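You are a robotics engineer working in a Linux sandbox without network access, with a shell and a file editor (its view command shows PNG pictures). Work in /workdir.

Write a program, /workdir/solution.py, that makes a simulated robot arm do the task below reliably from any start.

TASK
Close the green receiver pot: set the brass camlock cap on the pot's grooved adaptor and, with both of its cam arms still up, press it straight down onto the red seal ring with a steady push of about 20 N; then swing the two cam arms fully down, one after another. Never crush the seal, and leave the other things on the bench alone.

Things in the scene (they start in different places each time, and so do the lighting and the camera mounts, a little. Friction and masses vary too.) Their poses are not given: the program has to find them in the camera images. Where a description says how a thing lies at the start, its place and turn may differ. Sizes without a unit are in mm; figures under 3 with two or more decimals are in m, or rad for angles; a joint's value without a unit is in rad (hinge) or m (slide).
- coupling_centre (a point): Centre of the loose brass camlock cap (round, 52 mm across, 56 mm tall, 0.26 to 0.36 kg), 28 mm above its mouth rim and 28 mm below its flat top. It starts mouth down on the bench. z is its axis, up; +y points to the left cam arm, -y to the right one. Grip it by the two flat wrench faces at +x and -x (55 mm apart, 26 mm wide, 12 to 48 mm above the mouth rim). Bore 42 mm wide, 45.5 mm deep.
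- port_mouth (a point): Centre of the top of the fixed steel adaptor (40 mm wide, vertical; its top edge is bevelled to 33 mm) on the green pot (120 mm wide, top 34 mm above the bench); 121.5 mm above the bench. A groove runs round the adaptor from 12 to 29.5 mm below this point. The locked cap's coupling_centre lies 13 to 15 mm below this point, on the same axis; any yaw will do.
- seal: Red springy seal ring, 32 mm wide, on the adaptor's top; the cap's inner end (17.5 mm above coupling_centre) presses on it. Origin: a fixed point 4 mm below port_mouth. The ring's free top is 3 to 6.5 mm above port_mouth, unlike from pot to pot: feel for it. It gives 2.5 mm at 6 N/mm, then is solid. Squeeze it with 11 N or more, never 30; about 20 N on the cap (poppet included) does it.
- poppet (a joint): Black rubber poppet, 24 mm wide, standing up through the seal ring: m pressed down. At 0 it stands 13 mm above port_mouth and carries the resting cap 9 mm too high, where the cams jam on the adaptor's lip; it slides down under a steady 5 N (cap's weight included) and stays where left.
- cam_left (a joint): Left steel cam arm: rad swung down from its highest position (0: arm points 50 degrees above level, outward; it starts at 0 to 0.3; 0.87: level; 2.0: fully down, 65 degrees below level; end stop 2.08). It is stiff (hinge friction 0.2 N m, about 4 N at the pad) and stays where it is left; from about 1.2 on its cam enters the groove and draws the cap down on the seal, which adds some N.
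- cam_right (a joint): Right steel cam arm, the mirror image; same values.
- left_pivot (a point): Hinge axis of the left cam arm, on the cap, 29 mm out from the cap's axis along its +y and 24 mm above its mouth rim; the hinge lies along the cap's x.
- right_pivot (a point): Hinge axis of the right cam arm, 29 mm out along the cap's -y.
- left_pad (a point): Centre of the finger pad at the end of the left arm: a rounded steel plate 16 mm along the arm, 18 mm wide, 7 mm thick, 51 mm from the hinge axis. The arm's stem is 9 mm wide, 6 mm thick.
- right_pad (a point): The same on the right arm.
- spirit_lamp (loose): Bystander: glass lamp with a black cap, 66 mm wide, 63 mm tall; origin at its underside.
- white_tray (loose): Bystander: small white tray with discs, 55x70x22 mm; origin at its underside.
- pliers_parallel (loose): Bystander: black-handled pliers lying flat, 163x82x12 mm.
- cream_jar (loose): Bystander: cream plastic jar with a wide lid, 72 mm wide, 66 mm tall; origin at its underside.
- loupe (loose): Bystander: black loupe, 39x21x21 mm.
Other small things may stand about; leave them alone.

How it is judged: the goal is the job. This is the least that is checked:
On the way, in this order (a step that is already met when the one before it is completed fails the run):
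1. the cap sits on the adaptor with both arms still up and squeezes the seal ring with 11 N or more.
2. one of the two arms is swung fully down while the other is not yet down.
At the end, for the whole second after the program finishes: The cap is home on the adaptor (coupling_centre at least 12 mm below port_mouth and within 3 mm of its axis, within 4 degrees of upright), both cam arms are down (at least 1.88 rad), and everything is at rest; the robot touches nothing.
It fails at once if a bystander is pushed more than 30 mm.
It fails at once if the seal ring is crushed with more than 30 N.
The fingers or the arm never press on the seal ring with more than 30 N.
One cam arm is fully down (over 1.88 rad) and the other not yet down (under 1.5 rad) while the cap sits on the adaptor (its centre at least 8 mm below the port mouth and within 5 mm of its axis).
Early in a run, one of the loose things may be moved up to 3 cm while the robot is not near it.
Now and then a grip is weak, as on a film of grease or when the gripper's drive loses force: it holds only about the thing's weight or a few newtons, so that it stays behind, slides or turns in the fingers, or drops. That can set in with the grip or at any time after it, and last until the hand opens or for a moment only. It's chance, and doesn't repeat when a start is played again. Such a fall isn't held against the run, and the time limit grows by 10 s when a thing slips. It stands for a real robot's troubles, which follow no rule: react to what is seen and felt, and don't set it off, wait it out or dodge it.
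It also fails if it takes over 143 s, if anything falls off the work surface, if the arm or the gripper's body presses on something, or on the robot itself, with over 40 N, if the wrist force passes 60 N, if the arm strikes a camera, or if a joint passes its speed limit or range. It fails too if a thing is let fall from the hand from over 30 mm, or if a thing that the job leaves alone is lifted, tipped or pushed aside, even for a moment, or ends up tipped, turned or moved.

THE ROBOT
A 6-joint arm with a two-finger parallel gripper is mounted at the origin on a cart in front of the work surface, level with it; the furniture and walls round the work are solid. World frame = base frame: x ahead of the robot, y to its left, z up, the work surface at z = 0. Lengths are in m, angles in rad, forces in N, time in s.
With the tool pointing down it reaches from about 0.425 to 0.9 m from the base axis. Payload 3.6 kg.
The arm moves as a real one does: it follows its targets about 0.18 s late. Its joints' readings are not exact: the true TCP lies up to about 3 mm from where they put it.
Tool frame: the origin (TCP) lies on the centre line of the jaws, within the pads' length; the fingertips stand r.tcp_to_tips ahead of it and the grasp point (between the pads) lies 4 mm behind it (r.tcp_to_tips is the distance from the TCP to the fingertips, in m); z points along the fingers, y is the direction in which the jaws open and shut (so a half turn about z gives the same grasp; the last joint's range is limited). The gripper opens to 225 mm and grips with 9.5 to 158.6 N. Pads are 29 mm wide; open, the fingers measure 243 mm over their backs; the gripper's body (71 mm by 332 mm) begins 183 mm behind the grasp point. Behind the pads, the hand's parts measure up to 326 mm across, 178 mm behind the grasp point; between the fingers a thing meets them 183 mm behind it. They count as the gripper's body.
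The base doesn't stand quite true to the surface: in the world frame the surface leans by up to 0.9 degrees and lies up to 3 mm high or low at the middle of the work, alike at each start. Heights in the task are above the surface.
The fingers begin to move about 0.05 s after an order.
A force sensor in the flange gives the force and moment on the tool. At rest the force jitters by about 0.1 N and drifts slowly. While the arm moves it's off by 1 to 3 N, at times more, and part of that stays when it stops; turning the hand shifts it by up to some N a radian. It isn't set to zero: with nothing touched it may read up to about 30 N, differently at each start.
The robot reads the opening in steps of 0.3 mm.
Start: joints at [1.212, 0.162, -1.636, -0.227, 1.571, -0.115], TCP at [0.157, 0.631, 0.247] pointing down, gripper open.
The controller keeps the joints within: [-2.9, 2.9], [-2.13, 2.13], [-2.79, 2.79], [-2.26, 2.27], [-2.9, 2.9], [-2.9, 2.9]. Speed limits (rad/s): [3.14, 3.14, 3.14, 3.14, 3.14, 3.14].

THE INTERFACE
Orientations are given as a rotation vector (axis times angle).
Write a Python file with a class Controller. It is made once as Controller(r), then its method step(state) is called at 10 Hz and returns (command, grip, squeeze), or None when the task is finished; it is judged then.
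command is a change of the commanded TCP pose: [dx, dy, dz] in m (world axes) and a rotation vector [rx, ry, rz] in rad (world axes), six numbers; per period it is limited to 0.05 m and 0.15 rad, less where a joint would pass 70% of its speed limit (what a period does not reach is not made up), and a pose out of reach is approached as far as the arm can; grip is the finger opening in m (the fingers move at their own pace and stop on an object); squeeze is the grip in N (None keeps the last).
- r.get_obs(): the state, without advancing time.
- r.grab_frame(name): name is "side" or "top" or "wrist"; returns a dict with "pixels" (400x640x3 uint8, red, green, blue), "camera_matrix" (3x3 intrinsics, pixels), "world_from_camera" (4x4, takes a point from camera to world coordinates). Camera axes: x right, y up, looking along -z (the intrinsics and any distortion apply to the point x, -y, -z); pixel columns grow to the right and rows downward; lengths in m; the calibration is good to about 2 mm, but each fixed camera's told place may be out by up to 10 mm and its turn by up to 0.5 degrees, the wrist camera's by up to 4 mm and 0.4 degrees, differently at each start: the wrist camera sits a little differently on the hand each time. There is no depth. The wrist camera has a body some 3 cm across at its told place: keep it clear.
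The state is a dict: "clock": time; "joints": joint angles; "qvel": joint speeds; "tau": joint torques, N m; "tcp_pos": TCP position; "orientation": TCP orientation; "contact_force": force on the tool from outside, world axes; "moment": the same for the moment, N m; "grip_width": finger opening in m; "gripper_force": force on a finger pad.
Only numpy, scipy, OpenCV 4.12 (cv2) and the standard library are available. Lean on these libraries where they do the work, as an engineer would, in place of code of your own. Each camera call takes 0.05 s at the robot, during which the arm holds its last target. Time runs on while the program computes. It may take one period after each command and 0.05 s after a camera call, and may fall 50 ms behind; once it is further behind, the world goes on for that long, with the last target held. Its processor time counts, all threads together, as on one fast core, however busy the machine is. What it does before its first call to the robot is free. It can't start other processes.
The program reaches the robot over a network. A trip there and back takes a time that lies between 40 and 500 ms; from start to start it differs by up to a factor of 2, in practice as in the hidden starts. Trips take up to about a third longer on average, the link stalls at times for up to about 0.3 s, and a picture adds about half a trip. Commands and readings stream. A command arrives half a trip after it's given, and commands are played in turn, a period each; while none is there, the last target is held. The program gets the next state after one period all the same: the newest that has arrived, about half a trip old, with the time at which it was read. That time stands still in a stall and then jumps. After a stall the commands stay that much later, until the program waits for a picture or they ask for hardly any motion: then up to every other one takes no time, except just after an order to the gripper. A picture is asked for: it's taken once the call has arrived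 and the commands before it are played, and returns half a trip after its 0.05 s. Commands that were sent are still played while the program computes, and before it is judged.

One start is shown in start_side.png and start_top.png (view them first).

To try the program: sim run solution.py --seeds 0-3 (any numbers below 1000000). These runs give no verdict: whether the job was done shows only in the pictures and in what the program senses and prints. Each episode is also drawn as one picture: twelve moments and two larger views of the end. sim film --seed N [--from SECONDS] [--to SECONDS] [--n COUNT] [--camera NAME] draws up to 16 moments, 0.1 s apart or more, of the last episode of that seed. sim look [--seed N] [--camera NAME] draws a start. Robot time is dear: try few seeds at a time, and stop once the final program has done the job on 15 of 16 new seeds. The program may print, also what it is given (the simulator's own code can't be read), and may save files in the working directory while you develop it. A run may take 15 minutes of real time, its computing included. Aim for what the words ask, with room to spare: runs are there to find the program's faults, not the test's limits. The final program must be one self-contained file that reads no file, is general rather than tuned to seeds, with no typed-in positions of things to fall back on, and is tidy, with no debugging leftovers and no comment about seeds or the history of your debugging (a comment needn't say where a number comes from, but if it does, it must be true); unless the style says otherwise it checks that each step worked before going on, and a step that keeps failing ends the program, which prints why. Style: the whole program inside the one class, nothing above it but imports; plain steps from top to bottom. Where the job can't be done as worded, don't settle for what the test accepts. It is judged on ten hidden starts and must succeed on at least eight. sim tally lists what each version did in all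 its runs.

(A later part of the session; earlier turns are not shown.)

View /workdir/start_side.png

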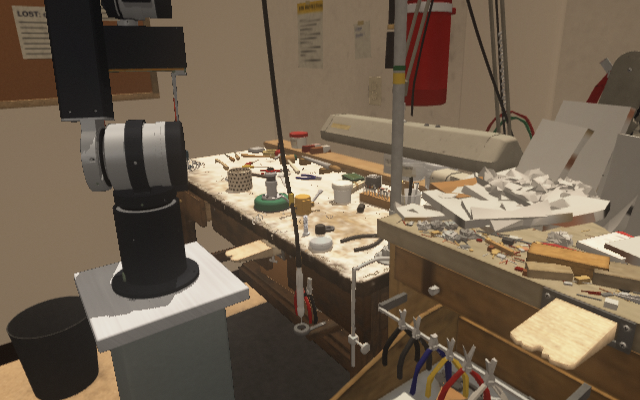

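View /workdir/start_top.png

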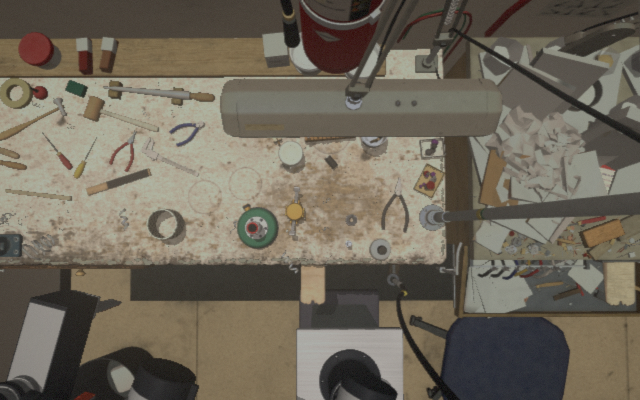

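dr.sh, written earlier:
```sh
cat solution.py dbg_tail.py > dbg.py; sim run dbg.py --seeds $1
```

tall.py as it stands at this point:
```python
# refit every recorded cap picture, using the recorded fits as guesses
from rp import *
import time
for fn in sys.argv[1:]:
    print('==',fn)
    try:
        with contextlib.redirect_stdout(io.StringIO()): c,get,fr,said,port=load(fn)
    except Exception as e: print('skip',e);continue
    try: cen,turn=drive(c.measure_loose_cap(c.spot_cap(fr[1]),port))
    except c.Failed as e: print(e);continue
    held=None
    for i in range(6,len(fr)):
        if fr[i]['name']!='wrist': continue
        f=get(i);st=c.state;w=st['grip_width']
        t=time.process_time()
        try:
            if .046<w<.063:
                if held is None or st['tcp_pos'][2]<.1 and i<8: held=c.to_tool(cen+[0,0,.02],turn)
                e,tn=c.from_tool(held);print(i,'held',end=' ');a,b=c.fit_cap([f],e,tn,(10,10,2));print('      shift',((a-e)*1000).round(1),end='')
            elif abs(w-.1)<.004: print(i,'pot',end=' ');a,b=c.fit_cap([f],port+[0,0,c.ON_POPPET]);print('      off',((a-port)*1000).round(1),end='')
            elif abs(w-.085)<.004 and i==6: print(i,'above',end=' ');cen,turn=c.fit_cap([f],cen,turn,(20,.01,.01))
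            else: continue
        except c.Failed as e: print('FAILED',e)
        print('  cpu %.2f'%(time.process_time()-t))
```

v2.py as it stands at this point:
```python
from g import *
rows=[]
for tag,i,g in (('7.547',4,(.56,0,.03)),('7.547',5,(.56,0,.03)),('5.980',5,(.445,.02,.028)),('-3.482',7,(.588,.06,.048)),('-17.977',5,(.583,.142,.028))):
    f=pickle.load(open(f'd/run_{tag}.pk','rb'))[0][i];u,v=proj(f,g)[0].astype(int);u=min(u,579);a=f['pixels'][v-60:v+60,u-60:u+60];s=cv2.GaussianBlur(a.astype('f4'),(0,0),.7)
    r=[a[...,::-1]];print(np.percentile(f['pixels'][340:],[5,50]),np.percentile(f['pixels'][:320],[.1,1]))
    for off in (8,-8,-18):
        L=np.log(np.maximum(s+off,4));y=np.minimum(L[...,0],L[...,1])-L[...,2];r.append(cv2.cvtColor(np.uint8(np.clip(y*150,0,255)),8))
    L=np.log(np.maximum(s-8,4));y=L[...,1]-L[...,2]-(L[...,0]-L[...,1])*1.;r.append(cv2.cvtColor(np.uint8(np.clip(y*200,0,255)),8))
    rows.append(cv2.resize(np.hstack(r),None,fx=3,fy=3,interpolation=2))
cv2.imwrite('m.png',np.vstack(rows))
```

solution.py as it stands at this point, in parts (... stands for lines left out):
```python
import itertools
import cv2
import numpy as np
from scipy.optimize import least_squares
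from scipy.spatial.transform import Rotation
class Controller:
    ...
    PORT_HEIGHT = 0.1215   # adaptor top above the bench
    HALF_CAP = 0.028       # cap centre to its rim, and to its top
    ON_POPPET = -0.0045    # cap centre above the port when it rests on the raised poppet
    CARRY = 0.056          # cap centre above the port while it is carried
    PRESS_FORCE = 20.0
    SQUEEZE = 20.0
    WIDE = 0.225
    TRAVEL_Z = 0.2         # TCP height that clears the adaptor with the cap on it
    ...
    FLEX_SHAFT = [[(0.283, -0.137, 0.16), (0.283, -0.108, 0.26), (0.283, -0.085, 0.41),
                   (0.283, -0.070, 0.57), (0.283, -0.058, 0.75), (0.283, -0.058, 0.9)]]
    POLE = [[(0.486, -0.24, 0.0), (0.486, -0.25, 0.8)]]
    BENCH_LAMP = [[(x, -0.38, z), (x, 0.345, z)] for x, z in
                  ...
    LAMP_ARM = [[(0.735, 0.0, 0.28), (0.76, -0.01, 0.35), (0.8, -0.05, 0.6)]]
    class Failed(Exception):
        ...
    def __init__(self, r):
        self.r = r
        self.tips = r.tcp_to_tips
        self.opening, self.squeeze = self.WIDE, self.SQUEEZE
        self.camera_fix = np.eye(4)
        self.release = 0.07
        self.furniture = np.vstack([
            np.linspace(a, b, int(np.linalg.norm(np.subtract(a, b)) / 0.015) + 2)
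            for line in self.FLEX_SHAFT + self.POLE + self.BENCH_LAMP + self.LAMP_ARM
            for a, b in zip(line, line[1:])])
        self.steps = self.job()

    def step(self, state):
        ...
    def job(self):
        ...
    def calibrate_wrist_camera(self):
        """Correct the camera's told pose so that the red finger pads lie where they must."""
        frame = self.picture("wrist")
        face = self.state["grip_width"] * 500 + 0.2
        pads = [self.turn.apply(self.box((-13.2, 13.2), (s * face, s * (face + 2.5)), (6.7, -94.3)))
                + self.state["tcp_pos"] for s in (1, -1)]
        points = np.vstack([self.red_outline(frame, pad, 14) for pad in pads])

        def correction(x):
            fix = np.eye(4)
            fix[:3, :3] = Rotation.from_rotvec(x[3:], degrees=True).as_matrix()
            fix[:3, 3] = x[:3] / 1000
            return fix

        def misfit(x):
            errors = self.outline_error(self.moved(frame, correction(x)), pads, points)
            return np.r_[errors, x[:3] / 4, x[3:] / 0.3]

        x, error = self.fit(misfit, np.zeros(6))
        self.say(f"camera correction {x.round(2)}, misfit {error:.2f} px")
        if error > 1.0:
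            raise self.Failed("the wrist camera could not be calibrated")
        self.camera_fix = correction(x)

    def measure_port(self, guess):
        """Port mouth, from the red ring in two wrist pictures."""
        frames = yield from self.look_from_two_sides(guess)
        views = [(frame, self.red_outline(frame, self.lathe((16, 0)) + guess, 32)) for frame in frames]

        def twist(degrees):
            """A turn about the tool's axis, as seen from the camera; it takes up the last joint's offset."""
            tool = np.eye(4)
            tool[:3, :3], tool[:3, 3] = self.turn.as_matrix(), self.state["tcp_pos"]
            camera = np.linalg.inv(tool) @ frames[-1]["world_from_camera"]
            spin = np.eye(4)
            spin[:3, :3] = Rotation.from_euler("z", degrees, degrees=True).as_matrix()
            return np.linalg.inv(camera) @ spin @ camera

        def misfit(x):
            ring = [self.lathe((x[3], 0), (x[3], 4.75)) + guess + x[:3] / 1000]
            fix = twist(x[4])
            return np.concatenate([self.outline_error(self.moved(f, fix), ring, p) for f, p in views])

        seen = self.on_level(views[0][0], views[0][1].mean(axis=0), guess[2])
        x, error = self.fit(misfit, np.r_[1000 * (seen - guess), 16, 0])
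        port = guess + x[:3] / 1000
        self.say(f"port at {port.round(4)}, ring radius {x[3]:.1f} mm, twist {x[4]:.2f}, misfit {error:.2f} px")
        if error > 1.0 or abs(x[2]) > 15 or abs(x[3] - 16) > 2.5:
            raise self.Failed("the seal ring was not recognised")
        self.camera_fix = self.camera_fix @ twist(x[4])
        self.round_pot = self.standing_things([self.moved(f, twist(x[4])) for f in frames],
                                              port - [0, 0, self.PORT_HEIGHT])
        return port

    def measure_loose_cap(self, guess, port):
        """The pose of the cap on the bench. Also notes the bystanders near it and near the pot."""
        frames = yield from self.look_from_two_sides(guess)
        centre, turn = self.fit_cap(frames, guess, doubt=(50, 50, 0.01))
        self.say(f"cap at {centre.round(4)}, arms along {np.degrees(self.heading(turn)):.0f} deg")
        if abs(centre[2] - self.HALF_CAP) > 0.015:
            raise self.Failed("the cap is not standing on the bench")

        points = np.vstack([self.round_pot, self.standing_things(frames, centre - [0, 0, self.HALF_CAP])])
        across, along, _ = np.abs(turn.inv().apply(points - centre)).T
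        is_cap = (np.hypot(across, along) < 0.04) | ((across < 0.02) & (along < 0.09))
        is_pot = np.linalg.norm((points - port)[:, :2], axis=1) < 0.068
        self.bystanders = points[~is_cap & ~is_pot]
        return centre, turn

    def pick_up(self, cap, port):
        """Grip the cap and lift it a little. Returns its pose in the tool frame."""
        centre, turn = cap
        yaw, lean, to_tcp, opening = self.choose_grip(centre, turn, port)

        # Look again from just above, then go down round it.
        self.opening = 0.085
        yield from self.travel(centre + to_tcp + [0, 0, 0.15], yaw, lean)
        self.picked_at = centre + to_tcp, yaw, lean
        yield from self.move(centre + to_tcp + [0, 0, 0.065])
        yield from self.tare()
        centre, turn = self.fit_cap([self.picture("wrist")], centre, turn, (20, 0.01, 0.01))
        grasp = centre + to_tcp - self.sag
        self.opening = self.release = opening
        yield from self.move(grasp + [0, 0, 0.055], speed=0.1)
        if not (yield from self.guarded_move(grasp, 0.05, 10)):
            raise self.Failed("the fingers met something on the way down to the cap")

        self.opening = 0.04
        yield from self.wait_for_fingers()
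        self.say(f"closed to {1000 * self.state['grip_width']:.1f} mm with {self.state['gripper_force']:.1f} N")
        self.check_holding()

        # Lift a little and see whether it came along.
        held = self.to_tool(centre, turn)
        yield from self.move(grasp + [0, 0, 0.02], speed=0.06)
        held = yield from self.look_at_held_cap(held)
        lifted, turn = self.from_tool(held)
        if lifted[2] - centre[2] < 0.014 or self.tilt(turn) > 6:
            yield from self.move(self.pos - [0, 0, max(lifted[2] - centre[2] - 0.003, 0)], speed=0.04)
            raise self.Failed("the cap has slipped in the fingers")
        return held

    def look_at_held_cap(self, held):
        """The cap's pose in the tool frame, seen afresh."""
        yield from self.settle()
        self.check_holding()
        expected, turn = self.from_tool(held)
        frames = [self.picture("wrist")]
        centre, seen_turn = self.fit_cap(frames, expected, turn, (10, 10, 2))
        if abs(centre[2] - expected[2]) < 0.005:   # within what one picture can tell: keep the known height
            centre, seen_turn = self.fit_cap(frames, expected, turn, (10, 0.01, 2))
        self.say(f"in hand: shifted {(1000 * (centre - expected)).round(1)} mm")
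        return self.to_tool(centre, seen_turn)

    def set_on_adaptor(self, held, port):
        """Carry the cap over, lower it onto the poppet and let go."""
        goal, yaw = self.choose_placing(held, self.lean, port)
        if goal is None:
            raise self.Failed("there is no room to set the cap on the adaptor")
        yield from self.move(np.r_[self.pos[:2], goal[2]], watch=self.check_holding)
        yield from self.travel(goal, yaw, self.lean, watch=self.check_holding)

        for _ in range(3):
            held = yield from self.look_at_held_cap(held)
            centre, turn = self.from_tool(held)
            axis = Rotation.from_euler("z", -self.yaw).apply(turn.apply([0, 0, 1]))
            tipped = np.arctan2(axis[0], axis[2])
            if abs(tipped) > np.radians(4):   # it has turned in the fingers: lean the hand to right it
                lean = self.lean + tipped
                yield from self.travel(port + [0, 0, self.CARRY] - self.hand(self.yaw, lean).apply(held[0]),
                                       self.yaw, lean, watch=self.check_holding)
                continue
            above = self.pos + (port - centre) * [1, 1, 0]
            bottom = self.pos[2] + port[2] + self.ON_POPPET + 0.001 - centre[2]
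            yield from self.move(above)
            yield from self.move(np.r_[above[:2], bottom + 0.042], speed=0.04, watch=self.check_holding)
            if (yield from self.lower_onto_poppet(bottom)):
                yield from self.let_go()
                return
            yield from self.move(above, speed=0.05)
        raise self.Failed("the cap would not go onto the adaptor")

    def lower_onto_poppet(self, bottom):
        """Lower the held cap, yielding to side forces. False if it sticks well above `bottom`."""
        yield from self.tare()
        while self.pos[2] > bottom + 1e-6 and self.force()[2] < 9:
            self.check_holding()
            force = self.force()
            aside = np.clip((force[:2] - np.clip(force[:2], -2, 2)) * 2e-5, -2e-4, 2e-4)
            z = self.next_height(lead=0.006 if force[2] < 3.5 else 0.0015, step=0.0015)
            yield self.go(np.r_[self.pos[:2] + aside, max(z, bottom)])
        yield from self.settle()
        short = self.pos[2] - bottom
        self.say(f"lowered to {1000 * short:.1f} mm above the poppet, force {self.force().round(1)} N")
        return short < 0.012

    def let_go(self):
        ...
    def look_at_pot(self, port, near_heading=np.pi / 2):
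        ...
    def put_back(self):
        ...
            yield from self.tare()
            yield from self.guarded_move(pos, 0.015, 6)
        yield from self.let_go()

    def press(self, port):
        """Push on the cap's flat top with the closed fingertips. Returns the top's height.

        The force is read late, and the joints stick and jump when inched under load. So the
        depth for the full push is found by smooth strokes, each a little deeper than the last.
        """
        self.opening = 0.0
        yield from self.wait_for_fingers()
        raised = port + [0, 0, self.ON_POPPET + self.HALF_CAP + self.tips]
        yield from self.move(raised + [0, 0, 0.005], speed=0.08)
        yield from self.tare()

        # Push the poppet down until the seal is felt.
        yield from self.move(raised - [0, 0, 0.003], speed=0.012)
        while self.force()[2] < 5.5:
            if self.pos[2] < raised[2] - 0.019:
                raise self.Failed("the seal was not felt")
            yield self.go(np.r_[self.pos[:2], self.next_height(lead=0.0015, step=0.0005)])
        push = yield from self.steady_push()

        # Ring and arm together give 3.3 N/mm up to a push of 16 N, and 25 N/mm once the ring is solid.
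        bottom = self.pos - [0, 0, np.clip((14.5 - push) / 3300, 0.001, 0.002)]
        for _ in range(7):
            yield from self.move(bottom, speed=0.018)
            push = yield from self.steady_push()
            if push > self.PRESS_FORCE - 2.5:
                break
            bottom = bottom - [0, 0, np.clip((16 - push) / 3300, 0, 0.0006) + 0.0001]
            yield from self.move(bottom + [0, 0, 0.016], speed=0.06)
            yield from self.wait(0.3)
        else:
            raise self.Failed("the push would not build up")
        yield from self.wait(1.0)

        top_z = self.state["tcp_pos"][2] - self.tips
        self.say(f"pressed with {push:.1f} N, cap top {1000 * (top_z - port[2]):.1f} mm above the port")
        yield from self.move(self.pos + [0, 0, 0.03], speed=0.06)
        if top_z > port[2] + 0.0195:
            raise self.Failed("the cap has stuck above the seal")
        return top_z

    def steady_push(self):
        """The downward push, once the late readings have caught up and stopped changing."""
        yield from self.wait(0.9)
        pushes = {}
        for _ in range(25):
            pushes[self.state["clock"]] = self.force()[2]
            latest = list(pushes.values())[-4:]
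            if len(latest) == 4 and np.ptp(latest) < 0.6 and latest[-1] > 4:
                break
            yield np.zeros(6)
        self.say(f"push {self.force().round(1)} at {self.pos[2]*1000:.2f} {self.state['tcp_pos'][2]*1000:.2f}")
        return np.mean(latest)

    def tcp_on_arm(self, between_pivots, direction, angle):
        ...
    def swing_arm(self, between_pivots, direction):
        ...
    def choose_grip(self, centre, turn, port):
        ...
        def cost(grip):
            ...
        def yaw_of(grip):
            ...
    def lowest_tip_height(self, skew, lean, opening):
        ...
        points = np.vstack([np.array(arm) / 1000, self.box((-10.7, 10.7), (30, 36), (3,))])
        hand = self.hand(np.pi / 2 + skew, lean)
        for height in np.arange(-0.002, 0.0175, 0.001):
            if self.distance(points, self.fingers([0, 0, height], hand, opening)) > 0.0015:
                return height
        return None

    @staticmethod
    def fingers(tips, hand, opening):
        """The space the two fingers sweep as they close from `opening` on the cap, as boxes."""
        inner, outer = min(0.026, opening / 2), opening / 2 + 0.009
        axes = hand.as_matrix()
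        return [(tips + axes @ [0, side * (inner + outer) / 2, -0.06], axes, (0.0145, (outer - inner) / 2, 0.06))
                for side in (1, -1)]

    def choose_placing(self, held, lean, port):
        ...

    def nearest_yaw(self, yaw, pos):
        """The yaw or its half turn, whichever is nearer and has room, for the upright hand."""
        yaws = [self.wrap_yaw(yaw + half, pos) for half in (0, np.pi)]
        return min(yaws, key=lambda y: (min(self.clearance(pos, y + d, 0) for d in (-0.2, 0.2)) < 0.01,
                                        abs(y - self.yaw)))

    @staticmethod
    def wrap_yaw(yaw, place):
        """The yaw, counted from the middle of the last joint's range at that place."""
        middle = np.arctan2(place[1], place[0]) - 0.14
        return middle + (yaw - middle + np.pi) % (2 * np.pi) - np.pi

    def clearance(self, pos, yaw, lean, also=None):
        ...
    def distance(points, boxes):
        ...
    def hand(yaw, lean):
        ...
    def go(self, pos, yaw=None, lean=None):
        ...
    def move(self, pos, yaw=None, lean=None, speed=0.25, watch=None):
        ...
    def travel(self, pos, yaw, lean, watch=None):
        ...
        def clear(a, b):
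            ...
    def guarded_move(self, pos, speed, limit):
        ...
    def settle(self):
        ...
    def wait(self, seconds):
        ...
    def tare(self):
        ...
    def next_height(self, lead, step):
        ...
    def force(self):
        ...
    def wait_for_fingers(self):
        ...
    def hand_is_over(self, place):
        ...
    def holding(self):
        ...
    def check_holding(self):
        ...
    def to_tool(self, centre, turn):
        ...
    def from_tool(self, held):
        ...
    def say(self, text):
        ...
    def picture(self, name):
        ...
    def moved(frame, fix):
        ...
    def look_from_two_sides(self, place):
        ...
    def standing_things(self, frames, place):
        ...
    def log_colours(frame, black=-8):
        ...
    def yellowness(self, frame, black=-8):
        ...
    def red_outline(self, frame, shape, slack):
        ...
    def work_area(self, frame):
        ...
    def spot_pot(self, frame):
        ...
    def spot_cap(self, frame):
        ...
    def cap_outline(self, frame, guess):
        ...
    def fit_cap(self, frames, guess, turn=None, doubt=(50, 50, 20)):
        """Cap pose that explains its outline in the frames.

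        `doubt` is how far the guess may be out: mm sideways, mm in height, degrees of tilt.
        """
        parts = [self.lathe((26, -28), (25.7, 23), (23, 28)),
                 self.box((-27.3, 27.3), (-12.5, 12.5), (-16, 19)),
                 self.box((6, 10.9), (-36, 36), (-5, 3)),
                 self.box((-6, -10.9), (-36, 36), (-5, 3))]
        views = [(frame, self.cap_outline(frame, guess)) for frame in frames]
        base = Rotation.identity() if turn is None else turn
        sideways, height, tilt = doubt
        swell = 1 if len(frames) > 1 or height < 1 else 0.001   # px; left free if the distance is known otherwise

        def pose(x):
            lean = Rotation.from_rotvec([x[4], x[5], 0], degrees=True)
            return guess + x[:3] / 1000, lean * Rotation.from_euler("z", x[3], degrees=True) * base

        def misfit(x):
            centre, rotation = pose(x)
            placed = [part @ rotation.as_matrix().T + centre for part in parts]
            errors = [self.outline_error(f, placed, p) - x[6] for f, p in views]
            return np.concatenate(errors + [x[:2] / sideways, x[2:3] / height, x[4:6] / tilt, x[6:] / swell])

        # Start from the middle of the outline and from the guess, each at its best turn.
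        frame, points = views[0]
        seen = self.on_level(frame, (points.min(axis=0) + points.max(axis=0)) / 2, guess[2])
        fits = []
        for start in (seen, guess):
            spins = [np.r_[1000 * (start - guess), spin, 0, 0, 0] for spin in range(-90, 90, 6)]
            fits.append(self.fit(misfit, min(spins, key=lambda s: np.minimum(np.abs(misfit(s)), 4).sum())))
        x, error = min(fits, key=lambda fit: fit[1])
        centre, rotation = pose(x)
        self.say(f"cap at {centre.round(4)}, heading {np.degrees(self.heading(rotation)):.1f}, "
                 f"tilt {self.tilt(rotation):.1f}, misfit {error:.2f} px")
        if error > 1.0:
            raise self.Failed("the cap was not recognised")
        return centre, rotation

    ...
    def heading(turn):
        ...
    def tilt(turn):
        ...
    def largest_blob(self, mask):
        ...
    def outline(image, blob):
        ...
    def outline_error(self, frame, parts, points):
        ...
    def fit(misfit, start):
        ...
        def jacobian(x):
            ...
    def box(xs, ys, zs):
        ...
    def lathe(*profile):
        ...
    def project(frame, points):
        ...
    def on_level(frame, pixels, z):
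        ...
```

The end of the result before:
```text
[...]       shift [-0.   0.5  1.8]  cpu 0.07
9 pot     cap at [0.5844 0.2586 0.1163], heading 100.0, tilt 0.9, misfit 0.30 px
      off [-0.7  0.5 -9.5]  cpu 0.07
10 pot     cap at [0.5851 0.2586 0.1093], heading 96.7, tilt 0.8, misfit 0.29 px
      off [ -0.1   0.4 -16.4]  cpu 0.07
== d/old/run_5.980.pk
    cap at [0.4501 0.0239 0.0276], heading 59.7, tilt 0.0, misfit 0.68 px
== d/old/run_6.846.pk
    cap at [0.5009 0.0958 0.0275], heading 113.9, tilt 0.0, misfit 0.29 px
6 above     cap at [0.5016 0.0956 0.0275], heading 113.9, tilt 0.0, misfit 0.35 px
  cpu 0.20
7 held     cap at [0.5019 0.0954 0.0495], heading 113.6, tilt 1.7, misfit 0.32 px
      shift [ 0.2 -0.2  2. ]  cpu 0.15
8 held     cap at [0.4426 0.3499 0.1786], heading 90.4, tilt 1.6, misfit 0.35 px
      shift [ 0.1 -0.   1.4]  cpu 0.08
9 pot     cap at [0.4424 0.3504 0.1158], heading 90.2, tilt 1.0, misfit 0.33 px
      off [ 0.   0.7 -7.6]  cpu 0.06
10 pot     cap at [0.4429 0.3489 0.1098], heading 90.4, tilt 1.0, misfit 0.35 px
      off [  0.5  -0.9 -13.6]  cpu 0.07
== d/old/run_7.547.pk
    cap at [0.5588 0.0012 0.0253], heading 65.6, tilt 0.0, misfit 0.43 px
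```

```bash
cd /workdir && sed -i "s/print('      shift',((a-e)\*1000).round(1),end='')/print('      shift',((a-e)*1000).round(1),end='');a,b=c.fit_cap([f],e,tn,(10,.01,2));print('      shift',((a-e)*1000).round(1),end='')/" tall.py && python3 tall.py d/run_7.547.pk d/run_-7.897.pk| cut -c1-170
```

```text
== d/run_7.547.pk
    cap at [0.5587 0.0011 0.0252], heading 65.7, tilt 0.0, misfit 0.45 px
    cap at [0.5587 0.0011 0.0252], arms along 66 deg
6 above     cap at [0.5588 0.0013 0.0252], heading 65.6, tilt 0.0, misfit 0.32 px
  cpu 0.18
7 held     cap at [0.5588 0.0016 0.0468], heading 65.6, tilt 0.5, misfit 0.34 px
      shift [-0.1  0.3  1.6]    cap at [0.5589 0.0015 0.0452], heading 65.6, tilt 0.7, misfit 0.33 px
      shift [0.  0.2 0. ]  cpu 0.20
8 held     cap at [0.4739 0.4287 0.1893], heading 90.9, tilt 5.5, misfit 0.44 px
      shift [ 0.7 -1.3  4.2]    cap at [0.4741 0.4287 0.185 ], heading 90.9, tilt 5.1, misfit 0.47 px
      shift [ 0.9 -1.3  0. ]  cpu 0.23
12 held     cap at [0.5589 0.0015 0.0467], heading 65.3, tilt 1.9, misfit 0.33 px
      shift [0.5 0.4 1. ]    cap at [0.5589 0.0014 0.0456], heading 65.3, tilt 1.9, misfit 0.33 px
      shift [0.5 0.3 0. ]  cpu 0.15
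13 held     cap at [0.4738 0.4286 0.1888], heading 91.3, tilt 5.4, misfit 0.42 px
      shift [ 0.6 -1.3  3.7]    cap at [0.4743 0.4287 0.1851], heading 91.3, tilt 5.4, misfit 0.44 px
      shift [ 1.1 -1.3  0. ]  cpu 0.24
17 held     cap at [0.5578 0.0016 0.0473], heading 65.2, tilt 0.4, misfit 0.34 px
      shift [-0.3  0.4  1.7]    cap at [0.5583 0.0014 0.0456], heading 65.3, tilt 1.1, misfit 0.34 px
      shift [0.2 0.2 0. ]  cpu 0.14
21 held     cap at [0.5502 0.0074 0.0472], heading 66.4, tilt 2.6, misfit 0.38 px
      shift [1.2 0.8 3.2]    cap at [0.5501 0.0073 0.044 ], heading 66.6, tilt 2.5, misfit 0.38 px
      shift [1.1 0.7 0. ]  cpu 0.15
22 held     cap at [0.4733 0.4315 0.1902], heading 90.2, tilt 2.7, misfit 0.42 px
      shift [1.2 1.3 7. ]    cap at [0.4731 0.4309 0.1832], heading 90.6, tilt 1.3, misfit 0.43 px
      shift [1.  0.7 0. ]  cpu 0.15
== d/run_-7.897.pk
    cap at [0.4232 0.2035 0.0283], heading 116.9, tilt 0.0, misfit 0.34 px
    cap at [0.4232 0.2035 0.0283], arms along 117 deg
6 above     cap at [0.4229 0.2039 0.0283], heading 116.7, tilt 0.0, misfit 0.27 px
  cpu 0.22
7 held     cap at [0.4234 0.2029 0.0512], heading 116.7, tilt 1.8, misfit 0.41 px
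      shift [ 0.5 -1.   2.9]    cap at [0.423  0.2036 0.0483], heading 116.7, tilt 1.4, misfit 0.46 px
      shift [ 0.1 -0.3  0. ]  cpu 0.20
8 held     cap at [0.4496 0.4052 0.1836], heading 90.2, tilt 2.8, misfit 0.37 px
      shift [ 0.  -1.   2.8]    cap at [0.4496 0.406  0.1809], heading 90.2, tilt 1.9, misfit 0.39 px
      shift [-0.  -0.1  0. ]  cpu 0.16
9 pot     cap at [0.448  0.4056 0.1155], heading 90.8, tilt 0.1, misfit 0.33 px
      off [-1.5 -0.4 -9.7]  cpu 0.07
10 pot     cap at [0.4495 0.4052 0.1093], heading 92.3, tilt 0.5, misfit 0.31 px
      off [  0.   -0.8 -15.9]  cpu 0.07
```

```bash
cd /workdir && cat > pp.py <<'E'
import pickle,sys,numpy as np,cv2
ims=[]
for tag in sys.argv[1:]:
    fr,log,said=pickle.load(open(f'd/run_{tag}.pk','rb'))
    L=[l for l in log if l[3].startswith('press')]
    t=np.array([l[0]['clock'] for l in L]);t-=t[0]
    F=np.array([l[0]['contact_force']-l[2] for l in L]);z=np.array([l[0]['tcp_pos'][2] for l in L]);zc=np.array([l[1][2] for l in L])
    im=np.full((330,1500,3),255,np.uint8)
    for n in range(0,31,5): cv2.line(im,(0,320-10*n),(1500,320-10*n),(210,210,210));cv2.putText(im,str(n),(0,320-10*n),0,.4,(0,0,0))
    z0=zc.min()
    for y,col in ((F[:,2],(0,0,255)),(np.hypot(F[:,0],F[:,1]),(0,160,0)),((z-z0)*5000,(255,0,0)),((zc-z0)*5000,(200,150,0))):
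        cv2.polylines(im,[np.c_[t*45,320-10*y].astype(np.int32)],False,col,1)
    cv2.putText(im,tag+' max %.1f'%F[25:,2].max(),(60,20),0,.6,(0,0,0));ims.append(im)
cv2.imwrite('m.png',np.vstack(ims))
E
python3 pp.py -3.482 -7.897 5.980
```

View /workdir/m.png

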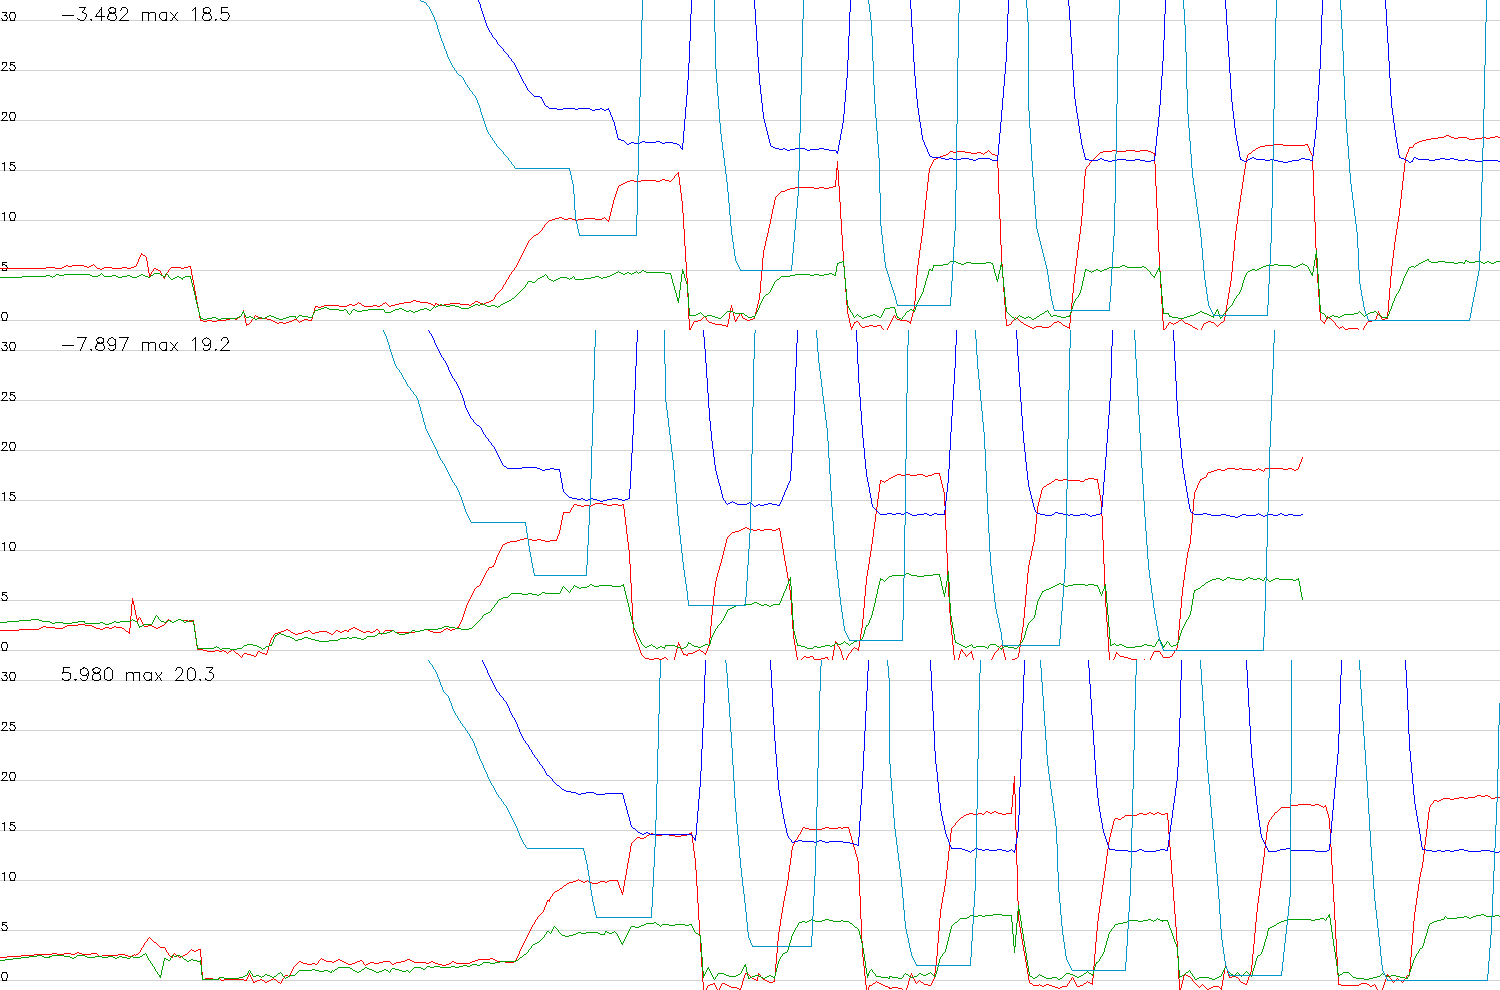

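```bash
cd /workdir && cat > e2.py <<'E'
exec(open('ed.py').read())
between('''        The force is read late, and the joints stick''','''        self.opening = 0.0
''','''        The force is read late, and the joints stick and jump when inched under load. So the seal
        is first felt for lightly, and the full push is one smooth stroke, repeated deeper if weak.
        """
''')
between("""        push = yield from self.steady_push()

        # Ring and arm""","""        top_z = self.state""","""        push = (yield from self.steady_push()) - 3   # less the drag of the poppet, which now stays down

        # The push grows by about 3 N/mm while the ring gives, and by 6.5 N/mm once only the arm does.
        for _ in range(5):
            bottom = self.pos - [0, 0, np.interp(push, (7, 12, 19), (0.0027, 0.0011, 0))]
            yield from self.move(bottom + [0, 0, 0.016], speed=0.06)
            yield from self.wait(0.3)
            yield from self.move(bottom, speed=0.018)
            push = yield from self.steady_push()
            if push > self.PRESS_FORCE - 3:   # the cap's weight adds 3 N
                break
        else:
            raise self.Failed("the push would not build up")
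        yield from self.wait(1.0)

""")
save()
E
python3 e2.py; mkdir -p d/old2; mv d/run_*.pk d/old2/; bash dr.sh 16,35 2>&1 | cut -c1-160
```

```text
seed 16: ran (96.92 s, 0.65 s of it while the program computed)
  peaks (forces smoothed over 0.04 s; joint_speed as a share of its limit): {'wrist_N': 21.72, 'joint_speed': 0.32}
  printed:
       0.0 s  camera correction [ 0.51  3.45 -1.5   0.14  0.24  0.01], misfit 0.18 px
       7.6 s  port at [0.4727 0.4306 0.128 ], ring radius 15.3 mm, twist 0.66, misfit 0.14 px
      13.4 s  cap at [0.5583 0.0009 0.0252], heading 65.5, tilt 0.0, misfit 0.43 px
      13.4 s  cap at [0.5583 0.0009 0.0252], arms along 65 deg
      13.4 s  grip: 90 deg off the wrench faces, hand leaning 20 deg
      19.1 s  cap at [0.5589 0.0014 0.0252], heading 65.3, tilt 0.0, misfit 0.30 px
      24.1 s  closed to 51.0 mm with 20.0 N
      25.9 s  cap at [0.5591 0.0014 0.0463], heading 65.4, tilt 1.3, misfit 0.32 px
      25.9 s  cap at [0.5594 0.0012 0.045 ], heading 65.8, tilt 2.2, misfit 0.33 px
      25.9 s  in hand: shifted [ 0.6 -0.3  0. ] mm
      31.9 s  cap at [0.4728 0.4312 0.1891], heading 90.9, tilt 3.1, misfit 0.53 px
      31.9 s  cap at [0.473  0.4312 0.1845], heading 89.9, tilt 2.8, misfit 0.53 px
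      31.9 s  in hand: shifted [ 0.1  0.4 -0. ] mm
      41.8 s  lowered to 0.0 mm above the poppet, force [ 0.9  0.  -0. ] N
      46.5 s  cap at [0.4712 0.4311 0.1168], heading 89.8, tilt 1.1, misfit 0.33 px
      46.5 s  cap seen [ -1.5   0.5 -11.2] mm from the port, tilted 1.1 deg
      58.4 s  push [-1.7 -2.6 10.5] at 147.51 148.64
      62.0 s  push [-4.3 -3.1 16.1] at 144.93 147.62
      65.5 s  push [-4.8 -3.2 18.8] at 144.48 147.58
      66.4 s  pressed with 18.6 N, cap top 11.6 mm above the port
      78.5 s  arm swung to 2.12 rad, pushing back with 5.8 N
      91.1 s  arm swung to 2.12 rad, pushing back with 9.0 N
      94.5 s  cap at [0.4726 0.431  0.1114], heading 90.3, tilt 1.0, misfit 0.34 px
      94.5 s  cap seen [ -0.    0.4 -16.6] mm from the port, tilted 1.0 deg
      94.5 s  cap locked
    dump 7.547
seed 35: ran (85.61 s, 0.5 s of it while the program computed)
  peaks (forces smoothed over 0.04 s; joint_speed as a share of its limit): {'wrist_N': 22.85, 'joint_speed': 0.38}
  printed:
       0.0 s  camera correction [-1.86  2.28  3.17  0.17 -0.12 -0.33], misfit 0.23 px
       7.2 s  port at [0.4498 0.4059 0.1257], ring radius 15.2 mm, twist 0.75, misfit 0.17 px
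      12.7 s  cap at [0.4234 0.2036 0.0292], heading 116.9, tilt 0.0, misfit 0.28 px
      12.7 s  cap at [0.4234 0.2036 0.0292], arms along 117 deg
      12.7 s  grip: 0 deg off the wrench faces, hand leaning 0 deg
      17.4 s  cap at [0.4231 0.2034 0.0292], heading 116.6, tilt 0.0, misfit 0.30 px
      22.3 s  closed to 55.1 mm with 20.0 N
      24.0 s  cap at [0.4234 0.2029 0.051 ], heading 116.4, tilt 1.8, misfit 0.41 px
      24.0 s  cap at [0.4231 0.2034 0.0491], heading 116.4, tilt 1.5, misfit 0.43 px
      24.0 s  in hand: shifted [0.1 0.1 0. ] mm
      28.5 s  cap at [0.45   0.4055 0.1838], heading 90.0, tilt 2.8, misfit 0.39 px
      28.5 s  cap at [0.45   0.406  0.1819], heading 90.0, tilt 2.0, misfit 0.40 px
      28.5 s  in hand: shifted [0.3 0.5 0. ] mm
      37.7 s  lowered to 0.0 mm above the poppet, force [-0.3  0.3 -0.1] N
      42.8 s  cap at [0.4487 0.406  0.1155], heading 90.5, tilt 0.3, misfit 0.34 px
      42.8 s  cap seen [ -1.1   0.2 -10.2] mm from the port, tilted 0.3 deg
      54.1 s  push [-4.8 -2.1 10.2] at 145.18 146.41
      57.7 s  push [-6.9 -4.7 19.5] at 142.54 145.32
      58.6 s  pressed with 19.5 N, cap top 11.6 mm above the port
      69.1 s  arm swung to 2.12 rad, pushing back with 5.8 N
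      80.1 s  arm swung to 2.13 rad, pushing back with 5.9 N
      83.3 s  cap at [0.4493 0.4051 0.1082], heading 91.2, tilt 0.6, misfit 0.32 px
      83.3 s  cap seen [ -0.5  -0.7 -17.5] mm from the port, tilted 0.6 deg
      83.3 s  cap locked
    dump -7.897
seed 16 drawn, picture: /workdir/pics/film_23_16.png
seed 35 drawn, picture: /workdir/pics/film_23_35.png
2 run
```

```bash
cd /workdir && cat > e3.py <<'E'
exec(open('ed.py').read())
rep("""        self.say(f"push {self.force().round(1)} at {self.pos[2]*1000:.2f} {self.state['tcp_pos'][2]*1000:.2f}")
""","")
between("""        centre, rotation = pose(x)
        self.say(f"cap at""","""    @staticmethod
    def heading""","""        if error > 1.0:
            raise self.Failed("the cap was not recognised")
        return pose(x)

""")
rep("""        self.say(f"in hand: shifted {(1000 * (centre - expected)).round(1)} mm")
""","")
rep("""        self.say(f"camera correction {x.round(2)}, misfit {error:.2f} px")
""","")
rep("""        self.say(f"port at {port.round(4)}, ring radius {x[3]:.1f} mm, twist {x[4]:.2f}, misfit {error:.2f} px")
""","")
rep("""        self.camera_fix = self.camera_fix @ twist(x[4])
""","""        self.say(f"port found at {port.round(3)}")
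        self.camera_fix = self.camera_fix @ twist(x[4])
""")
rep("""        self.say(f"cap at {centre.round(4)}, arms along {np.degrees(self.heading(turn)):.0f} deg")
        if abs(centre[2] - self.HALF_CAP) > 0.015:
            raise self.Failed("the cap is not standing on the bench")
""","""        if abs(centre[2] - self.HALF_CAP) > 0.015:
            raise self.Failed("the cap is not standing on the bench")
        self.say(f"cap found at {centre.round(3)}, arms along {np.degrees(self.heading(turn)):.0f} deg")
""")
rep("""        self.say(f"closed to {1000 * self.state['grip_width']:.1f} mm with {self.state['gripper_force']:.1f} N")
""","")
rep("""        grasp = centre + to_tcp - self.sag
""","""        if np.linalg.norm(centre - cap[0]) > 0.008:
            raise self.Failed("the cap has moved since the grip was chosen")
        grasp = centre + to_tcp - self.sag
""")
rep("""            raise self.Failed("the cap has slipped in the fingers")
        return held
""","""            raise self.Failed("the cap has slipped in the fingers")
        self.say("cap picked up")
        return held
""")
rep("""        short = self.pos[2] - bottom
        self.say(f"lowered to {1000 * short:.1f} mm above the poppet, force {self.force().round(1)} N")
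        return short < 0.012
""","""        return self.pos[2] < bottom + 0.012
""")
rep("""                lean = self.lean + tipped
""","""                self.say(f"righting the cap by {np.degrees(tipped):.0f} deg")
                lean = self.lean + tipped
""")
rep("""            yield from self.move(above, speed=0.05)
        raise""","""            self.say("Setback: the cap has stuck on the way down")
            yield from self.move(above, speed=0.05)
        raise""")
rep("""        self.camera_fix = np.eye(4)
        self.release = 0.07
""","""        self.release = 0.07           # opening that frees the cap
        self.camera_fix = np.eye(4)   # correction of the wrist camera's told pose
        self.force_zero, self.sag = np.zeros(3), np.zeros(3)
        self.picked_at = None         # hand pose at which the cap is gripped
        self.round_pot = self.bystanders = np.empty((0, 3))   # points in things that stand on the bench
""")
save()
E
python3 e3.py; python3 -m pyflakes solution.py 2>&1 | head; awk 'length>120{print FILENAME": "FNR}' solution.py; sim run solution.py --seeds 100-103 2>&1 | cut -c1-160
```

```text
solution.py:411:25: local variable 'half' is assigned to but never used
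seed 100: ran (82.96 s, 0.47 s of it while the program computed)
  peaks (forces smoothed over 0.04 s; joint_speed as a share of its limit): {'wrist_N': 20.36, 'joint_speed': 0.49}
  printed:
       6.8 s  port found at [0.436 0.415 0.126]
      11.6 s  cap found at [0.572 0.265 0.029], arms along -61 deg
      11.6 s  grip: -5 deg off the wrench faces, hand leaning 25 deg
      22.4 s  cap picked up
      41.3 s  cap seen [-0.9  0.2 -6.5] mm from the port, tilted 0.7 deg
      56.7 s  pressed with 17.5 N, cap top 11.1 mm above the port
      67.0 s  arm swung to 2.12 rad, pushing back with 5.7 N
      77.7 s  arm swung to 2.13 rad, pushing back with 4.4 N
      80.8 s  cap seen [  0.2  -0.6 -13.8] mm from the port, tilted 1.3 deg
      80.8 s  cap locked
seed 101: ran (89.5 s, 0.58 s of it while the program computed)
  peaks (forces smoothed over 0.04 s; joint_speed as a share of its limit): {'wrist_N': 20.96, 'joint_speed': 0.37}
  printed:
       7.7 s  port found at [0.504 0.397 0.125]
      13.1 s  cap found at [0.461 0.114 0.028], arms along 98 deg
      13.1 s  grip: 0 deg off the wrench faces, hand leaning 5 deg
      24.8 s  cap picked up
      45.6 s  cap seen [-0.9  0.3 -9.4] mm from the port, tilted 1.3 deg
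      62.0 s  pressed with 17.6 N, cap top 11.9 mm above the port
      72.8 s  arm swung to 2.13 rad, pushing back with 5.5 N
      83.8 s  arm swung to 2.13 rad, pushing back with 4.1 N
      87.1 s  cap seen [ -0.5  -0.6 -17.4] mm from the port, tilted 1.0 deg
      87.1 s  cap locked
seed 102: ran (84.53 s, 0.6 s of it while the program computed)
  peaks (forces smoothed over 0.04 s; joint_speed as a share of its limit): {'wrist_N': 21.89, 'joint_speed': 0.48}
  printed:
       7.5 s  port found at [0.512 0.227 0.126]
      12.7 s  cap found at [0.61  0.033 0.027], arms along 118 deg
      12.7 s  grip: 20 deg off the wrench faces, hand leaning 30 deg
      23.6 s  cap picked up
      42.4 s  cap seen [-0.2  0.3 -7.4] mm from the port, tilted 0.8 deg
      58.2 s  pressed with 18.3 N, cap top 11.2 mm above the port
      68.3 s  arm swung to 2.13 rad, pushing back with 5.7 N
      79.1 s  arm swung to 2.10 rad, pushing back with 8.7 N
      82.4 s  cap seen [  0.5   0.4 -12.8] mm from the port, tilted 0.8 deg
      82.4 s  cap locked
seed 103: ran (83.19 s, 0.49 s of it while the program computed)
  peaks (forces smoothed over 0.04 s; joint_speed as a share of its limit): {'wrist_N': 22.11, 'joint_speed': 0.46}
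  printed:
       7.0 s  port found at [0.448 0.388 0.127]
      12.5 s  cap found at [0.433 0.194 0.029], arms along 167 deg
      12.5 s  grip: 0 deg off the wrench faces, hand leaning 0 deg
      22.3 s  cap picked up
      41.1 s  cap seen [ -1.4   0.4 -13.9] mm from the port, tilted 1.5 deg
      56.7 s  pressed with 18.5 N, cap top 11.1 mm above the port
      67.0 s  arm swung to 2.12 rad, pushing back with 5.4 N
      77.8 s  arm swung to 2.12 rad, pushing back with 8.4 N
      81.0 s  cap seen [ -0.6   0.2 -19.9] mm from the port, tilted 1.0 deg
      81.0 s  cap locked
seed 100 drawn, picture: /workdir/pics/film_27_100.png
seed 101 drawn, picture: /workdir/pics/film_27_101.png
seed 102 drawn, picture: /workdir/pics/film_27_102.png
seed 103 drawn, picture: /workdir/pics/film_27_103.png
4 run
```

View /workdir/pics/film_27_102.png

View /workdir/pics/film_27_100.png

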